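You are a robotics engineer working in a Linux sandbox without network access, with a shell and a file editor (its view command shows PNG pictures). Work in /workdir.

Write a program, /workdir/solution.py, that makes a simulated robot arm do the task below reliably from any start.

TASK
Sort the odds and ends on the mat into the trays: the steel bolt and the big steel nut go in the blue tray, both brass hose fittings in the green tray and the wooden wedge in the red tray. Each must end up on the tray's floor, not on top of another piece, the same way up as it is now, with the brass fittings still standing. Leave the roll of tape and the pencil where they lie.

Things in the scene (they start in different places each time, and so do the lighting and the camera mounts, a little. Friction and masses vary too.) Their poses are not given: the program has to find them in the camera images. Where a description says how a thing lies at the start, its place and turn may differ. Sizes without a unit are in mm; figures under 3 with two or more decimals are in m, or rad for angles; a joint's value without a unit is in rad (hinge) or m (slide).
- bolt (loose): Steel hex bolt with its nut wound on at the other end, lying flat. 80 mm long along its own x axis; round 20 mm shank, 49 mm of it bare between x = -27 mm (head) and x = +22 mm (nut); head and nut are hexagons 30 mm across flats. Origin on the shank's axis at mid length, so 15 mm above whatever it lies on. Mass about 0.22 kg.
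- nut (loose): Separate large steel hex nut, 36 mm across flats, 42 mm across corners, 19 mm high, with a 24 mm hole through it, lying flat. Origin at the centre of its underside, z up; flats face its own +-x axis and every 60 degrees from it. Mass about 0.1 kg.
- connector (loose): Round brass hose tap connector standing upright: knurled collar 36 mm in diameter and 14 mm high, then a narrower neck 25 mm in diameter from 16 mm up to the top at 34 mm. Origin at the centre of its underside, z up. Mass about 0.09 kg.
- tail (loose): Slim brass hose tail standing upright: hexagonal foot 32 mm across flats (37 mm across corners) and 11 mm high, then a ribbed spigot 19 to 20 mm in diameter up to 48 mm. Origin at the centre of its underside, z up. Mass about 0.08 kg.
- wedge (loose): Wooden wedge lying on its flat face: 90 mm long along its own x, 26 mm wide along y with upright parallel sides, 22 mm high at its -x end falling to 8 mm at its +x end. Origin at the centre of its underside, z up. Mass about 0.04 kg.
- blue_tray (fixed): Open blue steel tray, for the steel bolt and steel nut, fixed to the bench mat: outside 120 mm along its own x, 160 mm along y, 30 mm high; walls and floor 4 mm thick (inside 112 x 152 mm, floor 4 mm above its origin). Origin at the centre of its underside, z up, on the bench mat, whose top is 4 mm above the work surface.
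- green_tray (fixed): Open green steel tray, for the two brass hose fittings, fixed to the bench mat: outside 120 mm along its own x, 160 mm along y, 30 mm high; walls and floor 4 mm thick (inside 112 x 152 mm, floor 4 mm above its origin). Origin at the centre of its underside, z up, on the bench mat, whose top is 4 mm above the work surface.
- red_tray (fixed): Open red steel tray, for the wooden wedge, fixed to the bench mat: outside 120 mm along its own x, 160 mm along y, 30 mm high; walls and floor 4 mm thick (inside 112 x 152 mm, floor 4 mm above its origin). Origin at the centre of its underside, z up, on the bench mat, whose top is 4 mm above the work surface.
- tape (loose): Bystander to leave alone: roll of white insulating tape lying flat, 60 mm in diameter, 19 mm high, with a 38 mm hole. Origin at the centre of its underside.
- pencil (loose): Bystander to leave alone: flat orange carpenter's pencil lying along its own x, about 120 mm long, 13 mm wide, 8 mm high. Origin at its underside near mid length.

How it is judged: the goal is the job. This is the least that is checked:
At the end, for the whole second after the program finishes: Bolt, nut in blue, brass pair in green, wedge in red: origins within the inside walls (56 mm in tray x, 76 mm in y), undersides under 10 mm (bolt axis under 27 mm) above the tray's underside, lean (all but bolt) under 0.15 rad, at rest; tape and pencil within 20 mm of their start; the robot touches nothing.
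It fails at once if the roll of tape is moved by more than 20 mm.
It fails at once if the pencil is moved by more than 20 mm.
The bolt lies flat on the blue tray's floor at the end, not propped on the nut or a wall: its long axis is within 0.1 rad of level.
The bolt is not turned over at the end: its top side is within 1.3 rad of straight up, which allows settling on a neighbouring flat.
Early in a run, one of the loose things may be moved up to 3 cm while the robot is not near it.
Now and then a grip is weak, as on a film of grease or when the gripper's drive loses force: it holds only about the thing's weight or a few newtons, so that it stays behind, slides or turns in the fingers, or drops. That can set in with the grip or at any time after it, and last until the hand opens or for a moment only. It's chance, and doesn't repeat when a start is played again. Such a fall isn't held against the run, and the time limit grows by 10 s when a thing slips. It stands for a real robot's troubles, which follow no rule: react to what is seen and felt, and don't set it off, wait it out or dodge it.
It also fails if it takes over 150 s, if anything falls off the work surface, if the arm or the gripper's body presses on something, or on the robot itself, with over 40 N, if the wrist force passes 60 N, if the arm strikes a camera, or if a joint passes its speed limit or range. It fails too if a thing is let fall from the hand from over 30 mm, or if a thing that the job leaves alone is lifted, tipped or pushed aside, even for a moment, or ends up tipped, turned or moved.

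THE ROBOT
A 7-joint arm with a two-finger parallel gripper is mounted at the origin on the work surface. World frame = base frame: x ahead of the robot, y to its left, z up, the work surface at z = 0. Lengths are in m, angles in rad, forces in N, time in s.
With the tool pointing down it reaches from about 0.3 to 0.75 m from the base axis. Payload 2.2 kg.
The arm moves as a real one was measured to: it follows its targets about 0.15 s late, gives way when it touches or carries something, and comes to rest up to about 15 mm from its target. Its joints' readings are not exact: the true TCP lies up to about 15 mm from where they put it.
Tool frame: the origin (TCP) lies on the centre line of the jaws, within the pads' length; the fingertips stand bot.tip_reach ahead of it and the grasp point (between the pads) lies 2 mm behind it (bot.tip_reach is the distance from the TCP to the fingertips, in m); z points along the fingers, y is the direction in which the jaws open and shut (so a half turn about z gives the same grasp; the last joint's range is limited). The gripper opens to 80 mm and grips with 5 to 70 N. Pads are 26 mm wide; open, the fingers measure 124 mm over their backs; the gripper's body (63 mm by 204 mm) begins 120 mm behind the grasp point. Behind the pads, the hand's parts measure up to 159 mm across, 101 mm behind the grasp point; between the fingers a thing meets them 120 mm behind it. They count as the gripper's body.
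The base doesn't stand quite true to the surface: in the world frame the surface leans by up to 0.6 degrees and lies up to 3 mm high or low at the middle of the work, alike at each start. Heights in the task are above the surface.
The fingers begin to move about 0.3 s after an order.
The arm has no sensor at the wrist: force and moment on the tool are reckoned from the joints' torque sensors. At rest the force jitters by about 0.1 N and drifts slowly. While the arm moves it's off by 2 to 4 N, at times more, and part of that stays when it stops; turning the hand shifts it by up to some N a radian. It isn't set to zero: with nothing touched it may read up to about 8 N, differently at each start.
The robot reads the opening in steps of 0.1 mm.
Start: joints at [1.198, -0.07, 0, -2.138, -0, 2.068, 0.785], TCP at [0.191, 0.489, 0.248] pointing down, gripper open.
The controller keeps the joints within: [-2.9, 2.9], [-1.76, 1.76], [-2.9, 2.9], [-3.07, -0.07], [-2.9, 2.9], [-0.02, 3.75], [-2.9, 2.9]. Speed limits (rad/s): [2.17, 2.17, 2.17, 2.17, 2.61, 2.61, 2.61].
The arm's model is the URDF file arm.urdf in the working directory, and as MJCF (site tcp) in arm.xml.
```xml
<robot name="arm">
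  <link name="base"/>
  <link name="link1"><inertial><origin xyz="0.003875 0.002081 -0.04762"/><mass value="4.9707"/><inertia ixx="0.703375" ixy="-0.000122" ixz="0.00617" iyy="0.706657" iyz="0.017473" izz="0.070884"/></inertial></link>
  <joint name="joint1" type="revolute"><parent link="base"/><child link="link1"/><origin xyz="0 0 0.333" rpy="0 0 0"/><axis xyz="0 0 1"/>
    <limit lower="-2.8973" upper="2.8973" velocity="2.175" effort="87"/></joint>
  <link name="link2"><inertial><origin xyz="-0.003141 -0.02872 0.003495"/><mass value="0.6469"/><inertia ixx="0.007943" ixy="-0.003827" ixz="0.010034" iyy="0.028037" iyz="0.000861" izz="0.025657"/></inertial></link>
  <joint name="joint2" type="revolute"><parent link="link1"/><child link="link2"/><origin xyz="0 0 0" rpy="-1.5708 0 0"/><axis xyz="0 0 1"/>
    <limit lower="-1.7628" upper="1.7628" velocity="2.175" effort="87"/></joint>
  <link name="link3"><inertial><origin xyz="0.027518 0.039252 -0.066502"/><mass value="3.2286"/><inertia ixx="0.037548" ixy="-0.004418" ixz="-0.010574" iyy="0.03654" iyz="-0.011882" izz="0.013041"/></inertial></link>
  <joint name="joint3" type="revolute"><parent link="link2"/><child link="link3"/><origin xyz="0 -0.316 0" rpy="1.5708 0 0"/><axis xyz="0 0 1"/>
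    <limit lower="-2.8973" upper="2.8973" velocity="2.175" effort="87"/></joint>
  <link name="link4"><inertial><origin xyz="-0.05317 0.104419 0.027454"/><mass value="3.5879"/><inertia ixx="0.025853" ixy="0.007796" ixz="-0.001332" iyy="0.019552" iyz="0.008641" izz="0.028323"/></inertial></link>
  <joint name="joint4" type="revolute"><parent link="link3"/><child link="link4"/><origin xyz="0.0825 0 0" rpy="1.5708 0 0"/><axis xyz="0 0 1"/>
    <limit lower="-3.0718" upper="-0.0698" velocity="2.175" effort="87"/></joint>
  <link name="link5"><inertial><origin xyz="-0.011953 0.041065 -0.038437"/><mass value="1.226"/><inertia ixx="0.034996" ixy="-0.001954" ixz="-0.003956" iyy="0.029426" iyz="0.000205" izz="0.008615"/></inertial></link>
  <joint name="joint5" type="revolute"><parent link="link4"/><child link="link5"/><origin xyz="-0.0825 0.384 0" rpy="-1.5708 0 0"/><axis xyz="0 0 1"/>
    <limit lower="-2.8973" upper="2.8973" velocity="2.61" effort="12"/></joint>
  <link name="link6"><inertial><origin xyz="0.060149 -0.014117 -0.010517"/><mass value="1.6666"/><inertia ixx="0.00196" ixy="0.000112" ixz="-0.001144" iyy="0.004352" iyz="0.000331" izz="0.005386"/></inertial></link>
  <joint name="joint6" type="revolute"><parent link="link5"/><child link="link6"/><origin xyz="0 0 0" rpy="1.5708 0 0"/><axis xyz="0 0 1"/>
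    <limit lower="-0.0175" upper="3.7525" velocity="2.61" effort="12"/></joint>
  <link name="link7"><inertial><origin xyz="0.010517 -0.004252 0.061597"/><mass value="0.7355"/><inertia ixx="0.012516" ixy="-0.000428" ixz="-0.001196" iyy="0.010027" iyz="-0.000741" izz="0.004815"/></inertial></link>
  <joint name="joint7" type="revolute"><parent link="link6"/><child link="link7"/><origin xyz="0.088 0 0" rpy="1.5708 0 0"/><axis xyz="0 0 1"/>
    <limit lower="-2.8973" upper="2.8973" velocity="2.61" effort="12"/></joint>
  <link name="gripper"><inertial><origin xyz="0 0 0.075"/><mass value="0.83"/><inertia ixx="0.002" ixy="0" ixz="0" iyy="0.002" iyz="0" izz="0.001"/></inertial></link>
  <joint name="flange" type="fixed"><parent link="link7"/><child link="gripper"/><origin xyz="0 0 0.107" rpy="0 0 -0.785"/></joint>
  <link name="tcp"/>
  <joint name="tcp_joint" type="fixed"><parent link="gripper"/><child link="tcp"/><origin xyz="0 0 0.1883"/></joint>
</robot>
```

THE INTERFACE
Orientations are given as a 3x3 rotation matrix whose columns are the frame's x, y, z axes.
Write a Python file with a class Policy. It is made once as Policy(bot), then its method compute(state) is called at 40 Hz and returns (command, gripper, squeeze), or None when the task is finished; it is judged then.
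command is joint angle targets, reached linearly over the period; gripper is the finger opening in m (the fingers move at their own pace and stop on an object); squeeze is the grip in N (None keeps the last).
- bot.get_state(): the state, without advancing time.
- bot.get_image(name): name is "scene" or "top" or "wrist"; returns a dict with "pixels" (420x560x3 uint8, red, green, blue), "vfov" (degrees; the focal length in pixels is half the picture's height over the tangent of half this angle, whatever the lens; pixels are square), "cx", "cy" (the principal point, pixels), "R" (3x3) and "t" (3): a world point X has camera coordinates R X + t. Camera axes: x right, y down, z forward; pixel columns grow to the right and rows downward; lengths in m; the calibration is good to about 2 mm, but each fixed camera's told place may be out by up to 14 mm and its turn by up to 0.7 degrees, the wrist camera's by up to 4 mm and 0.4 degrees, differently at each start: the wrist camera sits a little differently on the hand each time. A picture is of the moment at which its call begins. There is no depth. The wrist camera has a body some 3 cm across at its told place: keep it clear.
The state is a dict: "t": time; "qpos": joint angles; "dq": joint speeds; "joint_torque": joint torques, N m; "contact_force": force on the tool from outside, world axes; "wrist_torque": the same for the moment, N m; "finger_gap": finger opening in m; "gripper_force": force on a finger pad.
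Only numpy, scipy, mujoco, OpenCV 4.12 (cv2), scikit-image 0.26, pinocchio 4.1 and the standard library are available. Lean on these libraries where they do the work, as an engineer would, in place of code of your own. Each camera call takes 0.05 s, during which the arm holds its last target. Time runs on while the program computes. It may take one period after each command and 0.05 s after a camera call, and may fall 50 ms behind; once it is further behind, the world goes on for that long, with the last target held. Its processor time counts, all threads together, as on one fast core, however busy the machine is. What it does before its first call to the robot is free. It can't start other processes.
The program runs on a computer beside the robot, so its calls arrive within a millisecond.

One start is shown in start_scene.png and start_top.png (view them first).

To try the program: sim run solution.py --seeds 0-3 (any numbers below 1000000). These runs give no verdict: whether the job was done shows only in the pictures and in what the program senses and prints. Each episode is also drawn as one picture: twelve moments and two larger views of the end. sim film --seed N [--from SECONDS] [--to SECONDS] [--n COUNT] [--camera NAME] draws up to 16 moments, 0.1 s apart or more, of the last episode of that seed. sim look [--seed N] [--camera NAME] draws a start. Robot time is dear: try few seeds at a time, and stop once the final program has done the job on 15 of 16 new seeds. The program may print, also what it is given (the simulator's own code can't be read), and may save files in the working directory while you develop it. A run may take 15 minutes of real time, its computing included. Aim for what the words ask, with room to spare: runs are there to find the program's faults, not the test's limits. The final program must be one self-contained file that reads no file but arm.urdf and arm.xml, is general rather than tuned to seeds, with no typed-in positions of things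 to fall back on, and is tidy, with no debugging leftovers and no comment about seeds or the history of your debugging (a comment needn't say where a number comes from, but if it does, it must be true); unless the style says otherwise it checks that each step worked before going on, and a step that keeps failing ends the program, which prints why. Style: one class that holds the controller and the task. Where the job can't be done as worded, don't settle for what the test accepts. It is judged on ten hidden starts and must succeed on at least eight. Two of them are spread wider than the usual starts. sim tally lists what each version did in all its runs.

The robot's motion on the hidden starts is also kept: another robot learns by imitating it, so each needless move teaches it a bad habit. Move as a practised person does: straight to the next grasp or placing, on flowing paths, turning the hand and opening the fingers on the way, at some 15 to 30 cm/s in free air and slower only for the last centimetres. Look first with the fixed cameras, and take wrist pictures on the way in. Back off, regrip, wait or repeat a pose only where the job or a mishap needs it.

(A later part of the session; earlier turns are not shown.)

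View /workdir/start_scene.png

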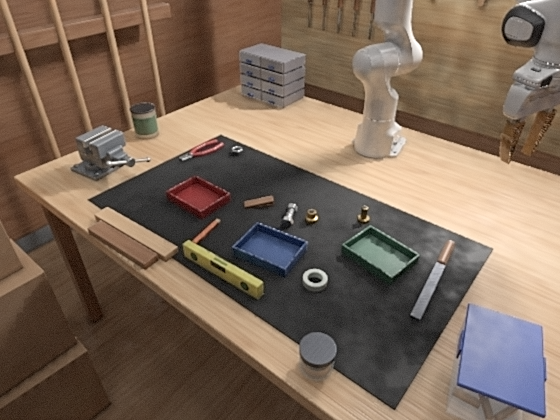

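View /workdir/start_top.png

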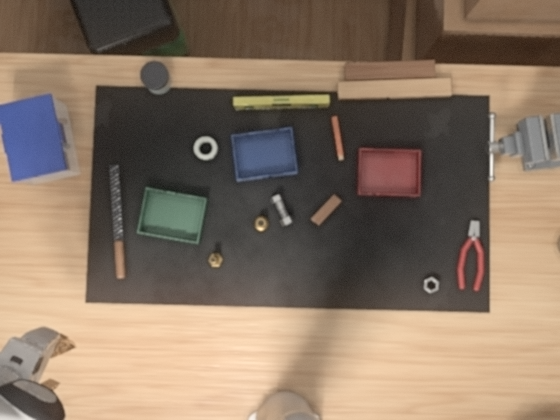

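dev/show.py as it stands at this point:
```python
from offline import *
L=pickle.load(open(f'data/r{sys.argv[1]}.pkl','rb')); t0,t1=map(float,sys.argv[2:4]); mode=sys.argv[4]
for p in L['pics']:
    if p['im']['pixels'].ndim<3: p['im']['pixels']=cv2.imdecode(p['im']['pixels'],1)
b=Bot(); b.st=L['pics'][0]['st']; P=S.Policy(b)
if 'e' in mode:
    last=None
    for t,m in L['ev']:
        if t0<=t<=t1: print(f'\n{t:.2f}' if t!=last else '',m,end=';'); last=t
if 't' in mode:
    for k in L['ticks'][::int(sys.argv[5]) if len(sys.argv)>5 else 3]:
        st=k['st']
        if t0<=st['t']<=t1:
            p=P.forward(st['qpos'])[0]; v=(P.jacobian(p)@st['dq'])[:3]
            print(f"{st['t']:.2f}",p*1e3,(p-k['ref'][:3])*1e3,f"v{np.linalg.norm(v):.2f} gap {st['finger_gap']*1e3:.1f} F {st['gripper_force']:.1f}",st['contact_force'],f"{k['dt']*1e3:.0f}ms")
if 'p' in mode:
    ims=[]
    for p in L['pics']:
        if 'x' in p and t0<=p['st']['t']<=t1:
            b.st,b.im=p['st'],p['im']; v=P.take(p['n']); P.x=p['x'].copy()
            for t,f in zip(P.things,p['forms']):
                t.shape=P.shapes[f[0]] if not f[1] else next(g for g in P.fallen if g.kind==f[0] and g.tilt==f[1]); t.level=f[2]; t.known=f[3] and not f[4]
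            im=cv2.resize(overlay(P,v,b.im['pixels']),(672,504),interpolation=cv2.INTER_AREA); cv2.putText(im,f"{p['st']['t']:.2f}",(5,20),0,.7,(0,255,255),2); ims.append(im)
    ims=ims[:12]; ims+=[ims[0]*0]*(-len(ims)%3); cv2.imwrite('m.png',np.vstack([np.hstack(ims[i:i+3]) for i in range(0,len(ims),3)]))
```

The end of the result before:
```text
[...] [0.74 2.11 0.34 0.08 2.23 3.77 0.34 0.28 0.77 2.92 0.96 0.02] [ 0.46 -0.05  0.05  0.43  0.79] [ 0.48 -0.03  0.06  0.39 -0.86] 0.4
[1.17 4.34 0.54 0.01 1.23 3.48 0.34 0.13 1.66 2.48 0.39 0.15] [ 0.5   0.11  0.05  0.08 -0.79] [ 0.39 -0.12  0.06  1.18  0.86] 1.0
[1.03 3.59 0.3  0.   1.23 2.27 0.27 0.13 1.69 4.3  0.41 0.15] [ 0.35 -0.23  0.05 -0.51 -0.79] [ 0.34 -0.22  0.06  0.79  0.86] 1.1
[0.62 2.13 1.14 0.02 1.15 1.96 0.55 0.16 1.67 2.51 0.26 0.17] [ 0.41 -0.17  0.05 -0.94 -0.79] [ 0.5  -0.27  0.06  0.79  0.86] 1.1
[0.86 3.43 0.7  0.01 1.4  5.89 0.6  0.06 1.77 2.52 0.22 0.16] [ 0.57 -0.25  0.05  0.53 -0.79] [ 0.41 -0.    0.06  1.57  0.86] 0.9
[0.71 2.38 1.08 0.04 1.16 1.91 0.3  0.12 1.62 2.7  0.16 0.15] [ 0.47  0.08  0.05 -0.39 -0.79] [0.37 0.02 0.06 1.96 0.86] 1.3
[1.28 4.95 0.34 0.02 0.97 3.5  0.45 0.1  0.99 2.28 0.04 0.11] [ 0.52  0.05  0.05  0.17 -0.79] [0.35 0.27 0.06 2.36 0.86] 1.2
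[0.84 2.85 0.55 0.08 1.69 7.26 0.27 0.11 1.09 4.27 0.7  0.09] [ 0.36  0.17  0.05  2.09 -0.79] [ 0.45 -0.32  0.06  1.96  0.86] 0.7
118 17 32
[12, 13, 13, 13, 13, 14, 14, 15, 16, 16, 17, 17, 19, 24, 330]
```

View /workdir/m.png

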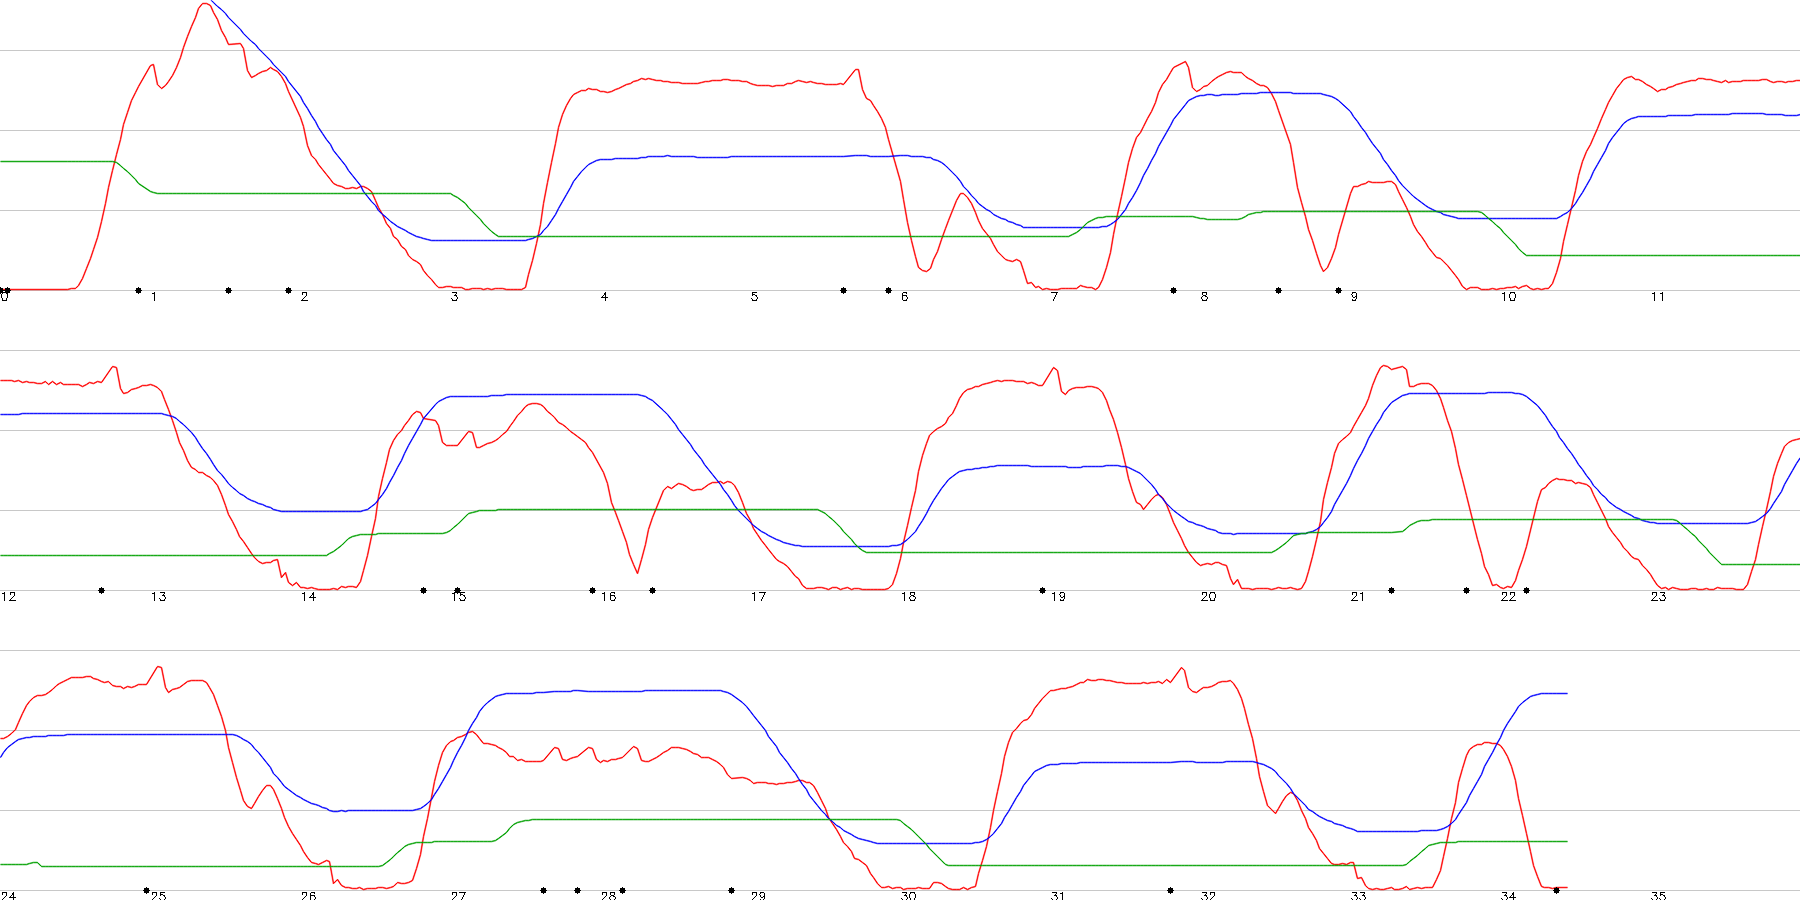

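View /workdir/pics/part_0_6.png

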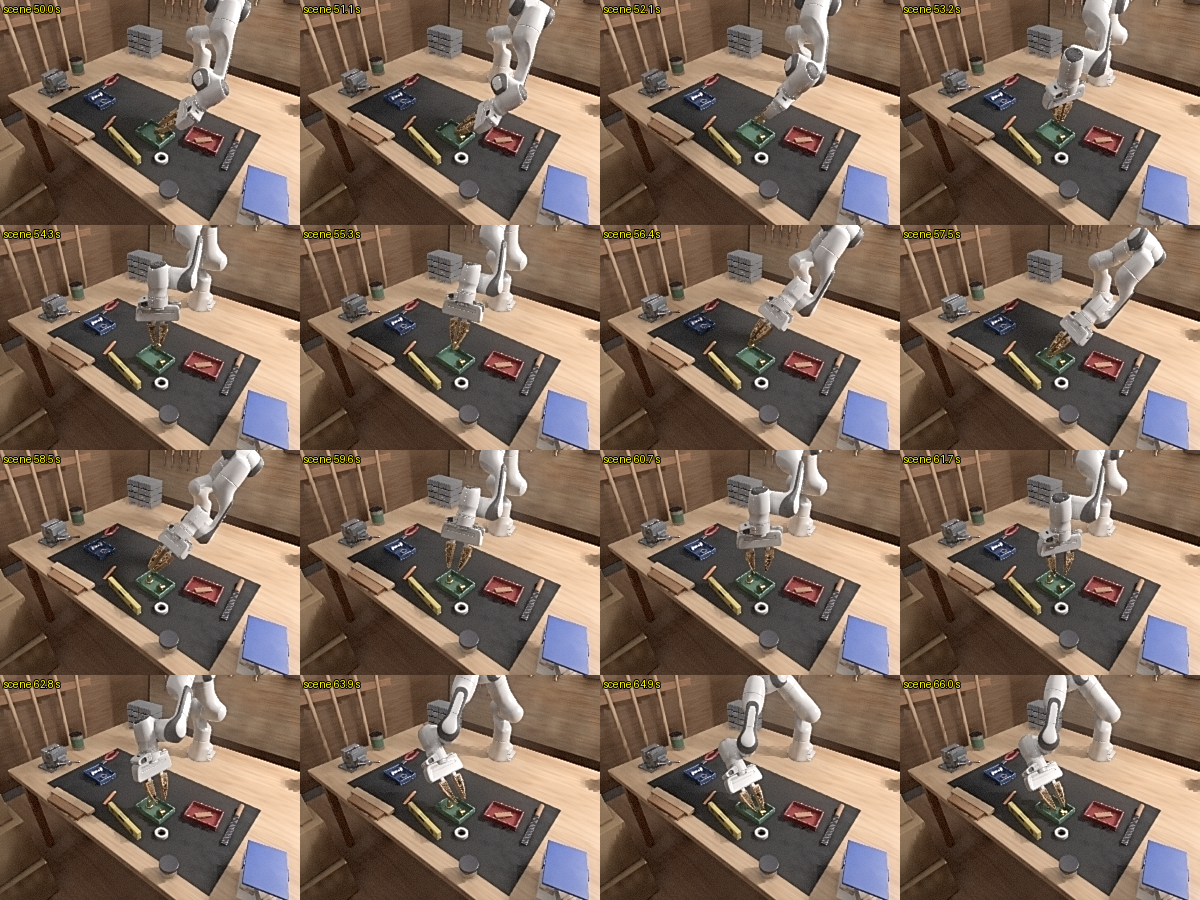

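```bash
cd /workdir; python dev/show.py 96018 5 6.3 e;python dev/show.py 96018 8 9 e; python dev/show.py 96018 15.5 16.5 e; python dev/show.py 96018 21 22.5 e; sed -n '/# -* planning/,$p' solution.py
```

```text

5.62 fit red 0.87/3;
5.70 steer [ -3.  -5. -55.   0.   0.];
5.92 fit blue 0.66/3; fit red 0.54/1;
6.00 steer [  3.  -2. -53.   6.   0.];
8.53 fit finger 0.29/0; fit finger 0.48/0; fit blue 0.84/1; search connector 0.61;
8.60 fit connector 0.58/0; fit tail 0.33/1; fit tail 0.33/0; fit tail 0.24/1;
8.62 steer [ -1.  -0. -80.   0.  -0.];
8.93 fit blue 0.76/1; search connector 0.72;
9.00 fit connector 0.61/0; fit tail 0.23/0; fit tail 0.22/0; fit tail 0.23/1;
15.95 search wedge 0.71;
16.02 fit wedge 0.70/4; fit wedge 0.74/4; search bolt 0.61;
16.05 fit bolt 0.36/2; fit bolt 0.52/2;
16.07 steer [ 15.  -2. -97.   1.   0.];
16.35 search wedge 0.85;
16.43 fit wedge 0.58/0; fit wedge 0.63/1;
16.45 steer [-11.   4.   0.  -5.  -0.];
21.27 fit red 0.88/1; search wedge 0.92;
21.35 fit wedge 0.50/0;
21.38 steer [  1.  -0. -83.  -0.  -0.];
21.77 fit red 0.64/1; search tail 0.69;
21.85 fit tail 0.46/1; fit tail 0.57/1; fit tail 0.50/1; search pencil 0.80;
21.88 fit pencil 0.61/1;
21.90 steer [  1.   1. -84.   1.  -0.];
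22.18 fit red 0.52/0; search tail 0.74;
22.25 fit tail 0.61/0; fit tail 0.51/1; fit tail 0.45/1;
22.27 steer [-0.  0. -0.  0. -0.];    # ------------------------------------------------------------------ planning

    def obstacles(self, without):
        """Points on everything but one piece."""
        eye, rotation, _ = self.camera(self.top_view, self.x)
        rays = np.c_[self.clutter, np.ones(len(self.clutter))] @ np.linalg.inv(self.top_view.lens).T @ rotation.T
        clouds = [eye + rays * (0.015 - eye[2]) / rays[:, 2:] + [0, 0, 0.025]]
        for thing in self.things:
            if thing is not without and thing.known:
                position, rotation, _ = self.pose(thing)
                clouds.append(thing.shape.outline @ rotation.T + position)
        return np.vstack(clouds)

    def finger_room(self, points, pose, opening):
        """Least distance from the fingers, and the space they close through, to any point."""
        local = (points - pose[:3]) @ hand_rotation(*pose[3:5])
        behind = self.bot.tip_reach - local[:, 2]
        thickness = 0.006 + 0.45 * behind.clip(0, 0.08)
        gaps = np.c_[np.abs(local[:, 0]) - PAD_HALF_WIDTH, np.abs(local[:, 1]) - opening / 2 - thickness, -behind]
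        return np.min(np.linalg.norm(gaps.clip(0), axis=1) + gaps.max(axis=1).clip(None, 0), initial=1.0)

    @staticmethod
    def hand_yaws(xy, first, step):
        """The yaws first + k step that the last joint reaches at xy with room to spare."""
        middle = np.arctan2(xy[1], xy[0]) + 0.785 - first
        return first + step * np.arange(np.ceil((middle - 2.4) / step), np.floor((middle + 2.4) / step) + 1)

    def turning_cost(self, pose, yaw_now):
        here = self.destination()[:5]
        strain = max(self.strain(here + share * (pose - here)) for share in (0.3, 0.65, 1))
        return 0.3 * abs(pose[3] - yaw_now) + 0.12 * abs(pose[3] - np.arctan2(pose[1], pose[0])) + strain

    def grasp_pose(self, piece, hold, yaw):
        """The hand's pose on a piece, at the fitting yaw nearest to `yaw`."""
        position, rotation, _ = self.pose(piece)
        piece_yaw = self.x[piece.index[2]]
        if hold.step:
            yaw += wrap(piece_yaw + hold.yaw - yaw, hold.step)
        pitch = -hold.lean * np.sign(np.cos(yaw - piece_yaw))
        tips = position + rotation @ hold.point
        return np.r_[tips - hand_rotation(yaw, pitch)[:, 2] * self.bot.tip_reach, yaw, pitch]

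    def plan_grasp(self, piece, yaw_now):
        """The grasp with room for the fingers that takes the least turning."""
        place = self.x[piece.index]
        points = self.obstacles(piece)
        points = points[np.linalg.norm(points[:, :2] - place[:2], axis=1) < 0.1]
        plans = []
        for hold in piece.shape.grips:
            first, step = (place[2] + hold.yaw, hold.step) if hold.step else (yaw_now, np.pi / 10)
            for yaw in self.hand_yaws(place, first, step):
                pose = self.grasp_pose(piece, hold, yaw)
                effort = hold.cost + self.turning_cost(pose, yaw_now)
                for spare in (0.024, 0.016, 0.01):
                    room = self.finger_room(points, pose, hold.width + spare)
                    cost = effort + 200 * max(0.01 - room, 0) + 600 * max(0.002 - room, 0) + 80 * (0.024 - spare)
                    plans.append(Record(cost=cost, hold=hold, yaw=yaw, room=room, opening=hold.width + spare))
        return min(plans, key=lambda plan: plan.cost)

    def placing_pose(self, piece, spot, yaw):
        """The hand's pose that sets the held piece on the floor at `spot` in its tray."""
        position, rotation, _ = self.pose(self.trays[TRAY_OF[piece.shape.kind]])
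        floor = position + rotation @ np.r_[spot, FLOOR - MAT]
        return np.r_[floor - hand_rotation(yaw, piece.pitch) @ piece.in_hand[0], yaw, piece.pitch]

    def plan_placing(self, piece):
        """The spot and yaw with room for piece and fingers, leaving room for a piece to come."""
        form, kind, here = piece.shape, TRAY_OF[piece.shape.kind], self.destination()
        position, rotation, _ = self.pose(self.trays[kind])
        points = self.obstacles(piece)
        points = points[np.all(np.abs((points - position) @ rotation)[:, :2] < TRAY_INSIDE + 0.003, axis=1)]
        tree = cKDTree(points[:, :2])
        footprint = form.outline[::4]
        if form.tilt:       # it will be stood up from here, with the hand leaning over its top end
            footprint = np.vstack([footprint, [[0.04, 0, 0], [0.05, 0, 0], [0.06, 0, 0]]])
        footprint = footprint @ piece.in_hand[1].T + piece.in_hand[0]
        shared = any(p is not piece and p.status in (WAITING, LOST) and TRAY_OF[p.shape.kind] == kind
                     for p in self.pieces)
        step = np.pi if shared and form.kind == "bolt" else np.pi / 8
        yaws = self.hand_yaws(position, np.arctan2(rotation[1, 0], rotation[0, 0]), step)
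        poses = [self.placing_pose(piece, (0, 0), yaw) for yaw in yaws]
        efforts = [self.turning_cost(pose, here[3]) for pose in poses]
        if form.tilt:
            lean = -form.grips[0].lean * np.sign(piece.in_hand[1][0, 0])
            efforts = [effort + self.strain(np.r_[pose[:4], lean]) for effort, pose in zip(efforts, poses)]

        def best_of(spots):
            plans = []
            for spot, (yaw, effort) in itertools.product(spots, zip(yaws, efforts)):
                pose = self.placing_pose(piece, spot, yaw)
                covered = footprint @ hand_rotation(*pose[3:5]).T + pose[:3]
                room = min(self.finger_room(points, pose, piece.width + RELEASE), tree.query(covered[:, :2])[0].min())
                cost = (effort + 200 * max(0.015 - room, 0) + 600 * max(0.005 - room, 0)
                        + 2 * np.linalg.norm(pose[:2] - here[:2]))
                plans.append(Record(cost=cost, spot=spot, yaw=yaw, room=room))
            return min(plans, key=lambda plan: plan.cost)

        plan = best_of([(0, -0.036), (0, 0.036)] + [(0, 0)] * (not shared))
        if plan.room < 0.005:
            plan = best_of(list(itertools.product((-0.027, 0, 0.027), (-0.048, -0.036, -0.02, 0, 0.02, 0.036, 0.048))))
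        return plan

    def next_piece(self, waiting):
        """First piece of the shortest round that starts with one the fingers have room for."""
        here = self.destination()

        def length(order):
            stops = [here[:2]]
            for piece in order:
                stops += [self.x[t.index[:2]] for t in (piece, self.trays[TRAY_OF[piece.shape.kind]])]
            return np.linalg.norm(np.diff(stops, axis=0), axis=1).sum()

        ranked = {id(order[0]): order[0] for order in sorted(itertools.permutations(waiting), key=length)}
        ranked = sorted(ranked.values(), key=lambda piece: not piece.grips)
        return next((p for p in ranked if self.plan_grasp(p, here[3]).room > 0.003), ranked[0])

    def safe_heights(self, poses):
        """For each reference pose, the height at which hand and load clear what stands below."""
        told = self.forward(self.state["qpos"])[0]
        shift = told - self.hand(self.state["qpos"], self.x)[0]
        points = self.obstacles(self.held) + shift
        ground = self.bench(told) + shift[2] + 0.015
        below = [points[near, 2].max(initial=ground)
                 for near in cKDTree(points[:, :2]).query_ball_point(poses[:, :2], 0.06)]
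        lowest = np.array([[x, 0, self.bot.tip_reach] for x in (-PAD_HALF_WIDTH, PAD_HALF_WIDTH)])
        if self.held:
            lowest = np.vstack([lowest, self.held.shape.corners @ self.held.in_hand[1].T + self.held.in_hand[0]])
        hanging = np.outer(np.cos(poses[:, 4]), lowest[:, 2]) - np.outer(np.sin(poses[:, 4]), lowest[:, 0])
        return below + hanging.max(axis=1) + 0.01

    @staticmethod
    def apart(poses, pose):
        """Whether poses are far enough from `pose`, sideways or by turning, to brush a neighbour."""
        return np.linalg.norm((poses - pose) * [1, 1, 0, 0.05, 0.05, 0, 0], axis=1) > 0.003

    def cross_to(self, goal, least_height):
        """Sets off for above a true pose: up and across, overlapping as far as the things below allow."""
        start, end = self.destination(), self.to_readings(goal)
        across = (end - start) * [1, 1, 0, 1, 1, 1, 1]
        swing = np.arctan2(end[1], end[0]) - np.arctan2(start[1], start[0])
        turning = max(abs(across[3]), abs(across[3] - swing)) / TURN + np.abs(across[4:]).max() / TILT
        cross = stroke(across, 0, max(np.linalg.norm(across[:2]) / CRUISE, turning), 0.45)
        times = np.linspace(0, end_of(cross), 40)
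        poses = start + np.outer(progress(cross, times), across)
        safe = self.safe_heights(poses)
        top = max(safe.max() + 0.008, least_height + end[2] - goal[2], end[2] + 0.025)
        rise = vertical(top - start[2], 0, CLIMB, 0.3)
        if top < start[2]:
            rise = stroke(rise.delta, 0, max(rise.span, cross.span), cross.ramp)
        while cross.start < end_of(rise) and np.any(
                self.apart(poses, start) & (start[2] + rise.delta[2] * progress(rise, times + cross.start) < safe)):
            cross.start += 0.04
        begin = self.bot.get_state()["t"]
        rise.start, cross.start = begin, begin + cross.start
        self.origin, self.strokes = start, [rise, cross]

    def descend_to(self, goal, creep):
        """Adds the way down to a true pose, begun as early as is safe and ended slowly."""
        end = self.destination()
        fall = vertical(min(self.to_readings(goal)[2] + creep - end[2], 0), 0, SINK, 0.35)
        arrival = self.now + max(self.time_left(), 0)
        times = np.linspace(self.now, arrival, 25)
        poses = self.reference(times)
        safe, apart = self.safe_heights(poses), self.apart(poses, end)
        fall.start = max(self.now + 2 * PERIOD, arrival - 0.45)
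        while fall.start < arrival and np.any(apart & (poses[:, 2] + fall.delta[2] * progress(fall, times) < safe)):
            fall.start += 0.04
        rest = self.to_readings(goal)[2] - end[2] - fall.delta[2]
        slow = vertical(rest, fall.start + fall.span + 0.1, CREEP, 0.2)
        self.strokes += [fall, slow]
        return Record(strokes=[fall, slow], sinking=fall.start + 0.2, creeping=slow.start + 0.3)

    def steer(self, goal, with_height):
        """Bends the path under way so that it ends at a true pose, or above it. Returns by how far."""
        change = (self.to_readings(goal) - self.destination()) * [1, 1, with_height, 1, 1, 1, 1]
        size = max(np.linalg.norm(change[:3]), 0.15 * abs(change[3]), 0.25 * np.abs(change[4:]).max())
        if size > 0.0005:
            self.strokes.append(stroke(change, self.now + PERIOD, size / 0.1, 0.3))
        return np.linalg.norm(change[:2])

    # ------------------------------------------------------------------ the task

    def come_down_on(self, aim, watch, ready, least_height, creep):
        """Moves over and down to the pose aim(may_replan), which is asked again after each picture.
        watch(going_down) runs in every period, and the way down begins once ready() holds.
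        Returns the height still to go when the hand stopped, or None if it had to give up."""
        self.cross_to(aim(False), least_height)
        descent, steered_by = None, self.last_view
        usual = self.state["contact_force"].copy()
        while not descent or self.time_left() > -DELAY:
            if self.held and self.state["finger_gap"] < max(self.held.gap - 0.007, EMPTY_GAP):
                self.brake(self.strokes)
                return None
            if not self.seeing:
                if steered_by is not self.last_view:
                    steered_by = self.last_view
                    if self.steer(aim(not descent), bool(descent)) > 0.008 and descent:
                        self.brake(descent.strokes)
                        descent = None
                if not descent and ready() and self.time_left() < 0.6:
                    descent = self.descend_to(aim(False), creep)
                elif not descent and self.time_left() < -0.8:
                    return None
            watch(bool(descent))

            extra = self.state["contact_force"] - usual
            sinking = descent and self.now > descent.sinking
            creeping = descent and self.now > descent.creeping
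            usual += extra * [0.1, 0.1, 0.01 if sinking else 0.2]
            if np.linalg.norm(extra) > KNOCK or sinking and extra[2] > (TOUCH if creeping else 2 * TOUCH):
                left = self.forward(self.state["qpos"])[0][2] - self.destination()[2]
                self.freeze()
                if creeping or not (sinking and self.held):
                    return left if sinking else None
                # Too soon for the floor. The piece may hang low: feel again before letting go.
                self.strokes = [vertical(-left, self.now + 0.2, CREEP, 0.2)]
                descent = Record(strokes=self.strokes, sinking=self.now + 0.2, creeping=self.now + 0.2)
                for _ in range(8):
                    yield
            yield
        return 0.0

    def check_set_down(self):
        """The pieces just set down that a wrist picture would now show."""
        high = self.reference(self.now - DELAY)[2] > VIEW_HEIGHT - 0.02
        return [p for p in self.pieces if p.status == SET_DOWN and p.misses < 2 and high and self.would_see(p)]

    def pick(self, piece):
        """Goes for a piece, looking on the way in, and grips it. True if it is then held."""
        plan = self.plan_grasp(piece, self.destination()[3])
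        near_since = np.inf

        def aim(may_replan):
            nonlocal plan
            if may_replan or not any(plan.hold is hold for hold in piece.shape.grips):
                plan = self.plan_grasp(piece, plan.yaw)
            return self.grasp_pose(piece, plan.hold, plan.yaw)

        def watch(going_down):
            nonlocal near_since
            here, place = self.reference(self.now - DELAY), self.x[piece.index[:2]]
            distance = np.linalg.norm(here[:2] - place)
            if distance < 0.15:
                near_since = min(near_since, self.now)
            if going_down and self.time_left() < 0.18:
                self.opening = 0.0
            elif here[2] > 0.07:
                self.opening = plan.opening
            if self.seeing or here[2] < 0.09 or self.now < self.last_view.time + 0.2:
                return
            wanted = self.check_set_down()
            due = self.now > piece.seen_at + 0.35 and distance < 0.15 or not piece.sightings and distance < 0.3
            if due and self.would_see(piece):
                wanted += [piece] + [t for t in self.things[3:] if t is not piece and t.known and t.status == WAITING
                                     and t.seen_at < self.now - 2
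                                     and np.linalg.norm(self.x[t.index[:2]] - place) < 0.1 + t.shape.radius]
            if wanted:
                self.seeing = self.wrist_look(wanted)

        def ready():
            return piece.seen_at > near_since or piece.shape.tilt and self.time_left() < 0

        left = yield from self.come_down_on(aim, watch, ready, VIEW_HEIGHT, 0.008)
        piece.grips += 1
        if left is None or left > 0.006:
            self.opening = plan.opening
            return False
        self.opening = 0.0
        gap = yield from self.close_on_whatever_is_there()
        if not plan.hold.width - 0.014 < gap < plan.hold.width + 0.004:     # the pads give a good deal
            yield from self.let_go(plan.opening)
            return False

        hand, axes, _ = self.hand(self.state["qpos"], self.x)
        position, rotation, _ = self.pose(piece)
        form, piece.pitch = piece.shape, 0.0
        if plan.hold.lean:
            position, rotation = position + rotation @ form.upright[0], rotation @ form.upright[1]
            piece.pitch = np.clip(self.destination()[4] * (1 - form.tilt / plan.hold.lean), -MAX_LEAN, MAX_LEAN)
            piece.shape = self.shapes[form.kind]
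        piece.in_hand = (axes.T @ (position - hand) * [1, 0, 1], axes.T @ rotation)
        piece.gap, piece.width, self.held = gap, plan.hold.width, piece
        return True

    def place(self, piece):
        """Carries the held piece to its tray and sets it down by feel. True if it got there."""
        tray = self.trays[TRAY_OF[piece.shape.kind]]
        plan, set_off = self.plan_placing(piece), self.now

        def aim(_):
            return self.placing_pose(piece, plan.spot, plan.yaw) - [0, 0, OVERREACH, 0, 0]

        def ready():
            return tray.sightings and (self.last_view.time > set_off or self.time_left() < 0.3)

        def watch(going_down):
            due = self.last_view.time < set_off or not tray.sightings and self.now > self.last_view.time + 0.25
            if due and not going_down and not self.seeing and self.time_left() < 0.8 and self.would_see(tray, 0.4):
                self.seeing = self.wrist_look([])

        left = yield from self.come_down_on(aim, watch, ready, 0, OVERREACH + 0.01)
        self.follow_hand(piece)
        if left is None:
            return False
        yield from self.let_go(piece.width + RELEASE)
        piece.status, piece.misses = LOST if piece.shape.tilt else SET_DOWN, 0
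        return True

    def follow_hand(self, piece):
        hand, axes, _ = self.hand(self.state["qpos"], self.x)
        position, rotation = hand + axes @ piece.in_hand[0], axes @ piece.in_hand[1]
        self.put(piece, np.r_[position[:2], np.arctan2(rotation[1, 0], rotation[0, 0])], 0.003)

    def let_go(self, opening):
        gap, deadline = self.state["finger_gap"], self.now + 1.0
        self.held, self.opening = None, opening
        while self.state["finger_gap"] < min(gap + 0.005, opening - 0.002) and self.now < deadline:
            yield

    def move(self, piece):
        """One try at bringing a piece to its tray."""
        if piece.grips == MAX_TRIES:
            raise Failure(f"the {piece.shape.kind} isn't in its tray after {MAX_TRIES} tries")
        if (yield from self.pick(piece)):
            for _ in range(MAX_TRIES):
                if (yield from self.place(piece)):
                    return
                piece.gap = yield from self.close_on_whatever_is_there()
                if piece.gap < EMPTY_GAP:
                    break
                yield from self.finish_move()
            else:
                raise Failure(f"can't set the {piece.shape.kind} down in its tray")
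        print(f"The {piece.shape.kind} isn't in the hand at {self.now:.1f} s; looking for it.")
        self.held, piece.status = None, LOST
        for other in self.pieces:       # a falling piece may have knocked one that was in place
            if other.status == SORTED and np.linalg.norm(self.x[other.index[:2]] - self.x[piece.index[:2]]) < 0.12:
                other.status, other.misses = SET_DOWN, 0

    def hover(self, xy, height, yaw, opening):
        """Goes to look from above xy; the fingers open once they are clear of things."""
        yield from self.finish_move()
        self.cross_to(np.r_[xy, height - 0.025, min(self.hand_yaws(xy, yaw, 0.1), key=lambda a: abs(a - yaw)), 0], height)
        while self.time_left() > -DELAY or self.seeing:
            if self.reference(self.now)[2] > 0.07:
                self.opening = opening
            yield

    def look_for(self, piece):
        """Finds a piece that was lost, or set down and not yet seen: from just above its last
        place, then from higher up, then with the top camera while the arm stands aside."""
        piece.searches += 1
        if piece.searches > MAX_TRIES + 1:
            raise Failure(f"keep losing the {piece.shape.kind}")
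        centre, yaw = self.x[piece.index[:2]].copy(), self.destination()[3]
        if piece.status == SET_DOWN:
            yield from self.hover(centre, VIEW_HEIGHT, yaw, self.opening)
            yield from self.wrist_look([piece])
            if piece.status != SET_DOWN:
                return
        piece.status = LOST
        for height, back, radius in ((VIEW_HEIGHT + 0.02, 0.02, 0.08), (0.22, 0.05, 0.16), (None, 0, 0)):
            if height:
                xy = centre - back * np.array([np.cos(yaw), np.sin(yaw)])
                xy *= np.clip(np.hypot(*xy), 0.33, 0.72) / np.hypot(*xy)
                yield from self.hover(xy, height, yaw, 0.06)
                yield from self.wrist_look([])
                found = self.recognise(self.last_view, piece, centre, radius)
            else:
                yield from self.hover(self.home[:2], self.home[2], self.home[3], 0.06)
                found = self.recognise(self.take("top"), piece, WORK_CENTRE, WORK_REACH)
            if found:
                piece.status = SORTED if self.is_home(piece) and height else WAITING
                for other in self.check_set_down() if height else ():
                    yield from self.see_loose(self.last_view, other)
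                yield
                return
        raise Failure(f"can't find the {piece.shape.kind}")

    def run(self):
        self.take("wrist")
        self.survey()
        yield
        while True:
            lost, waiting, unchecked = ([p for p in self.pieces if p.status == status]
                                        for status in (LOST, WAITING, SET_DOWN))
            doubtful = lost + [p for p in unchecked if p.misses >= 2 or not waiting]
            if doubtful:
                here = self.destination()[:2]
                yield from self.look_for(min(doubtful, key=lambda p: np.linalg.norm(self.x[p.index[:2]] - here)))
            elif waiting:
                yield from self.move(self.next_piece(waiting))
            else:
                print("All five pieces were seen in their trays.")
                return
```

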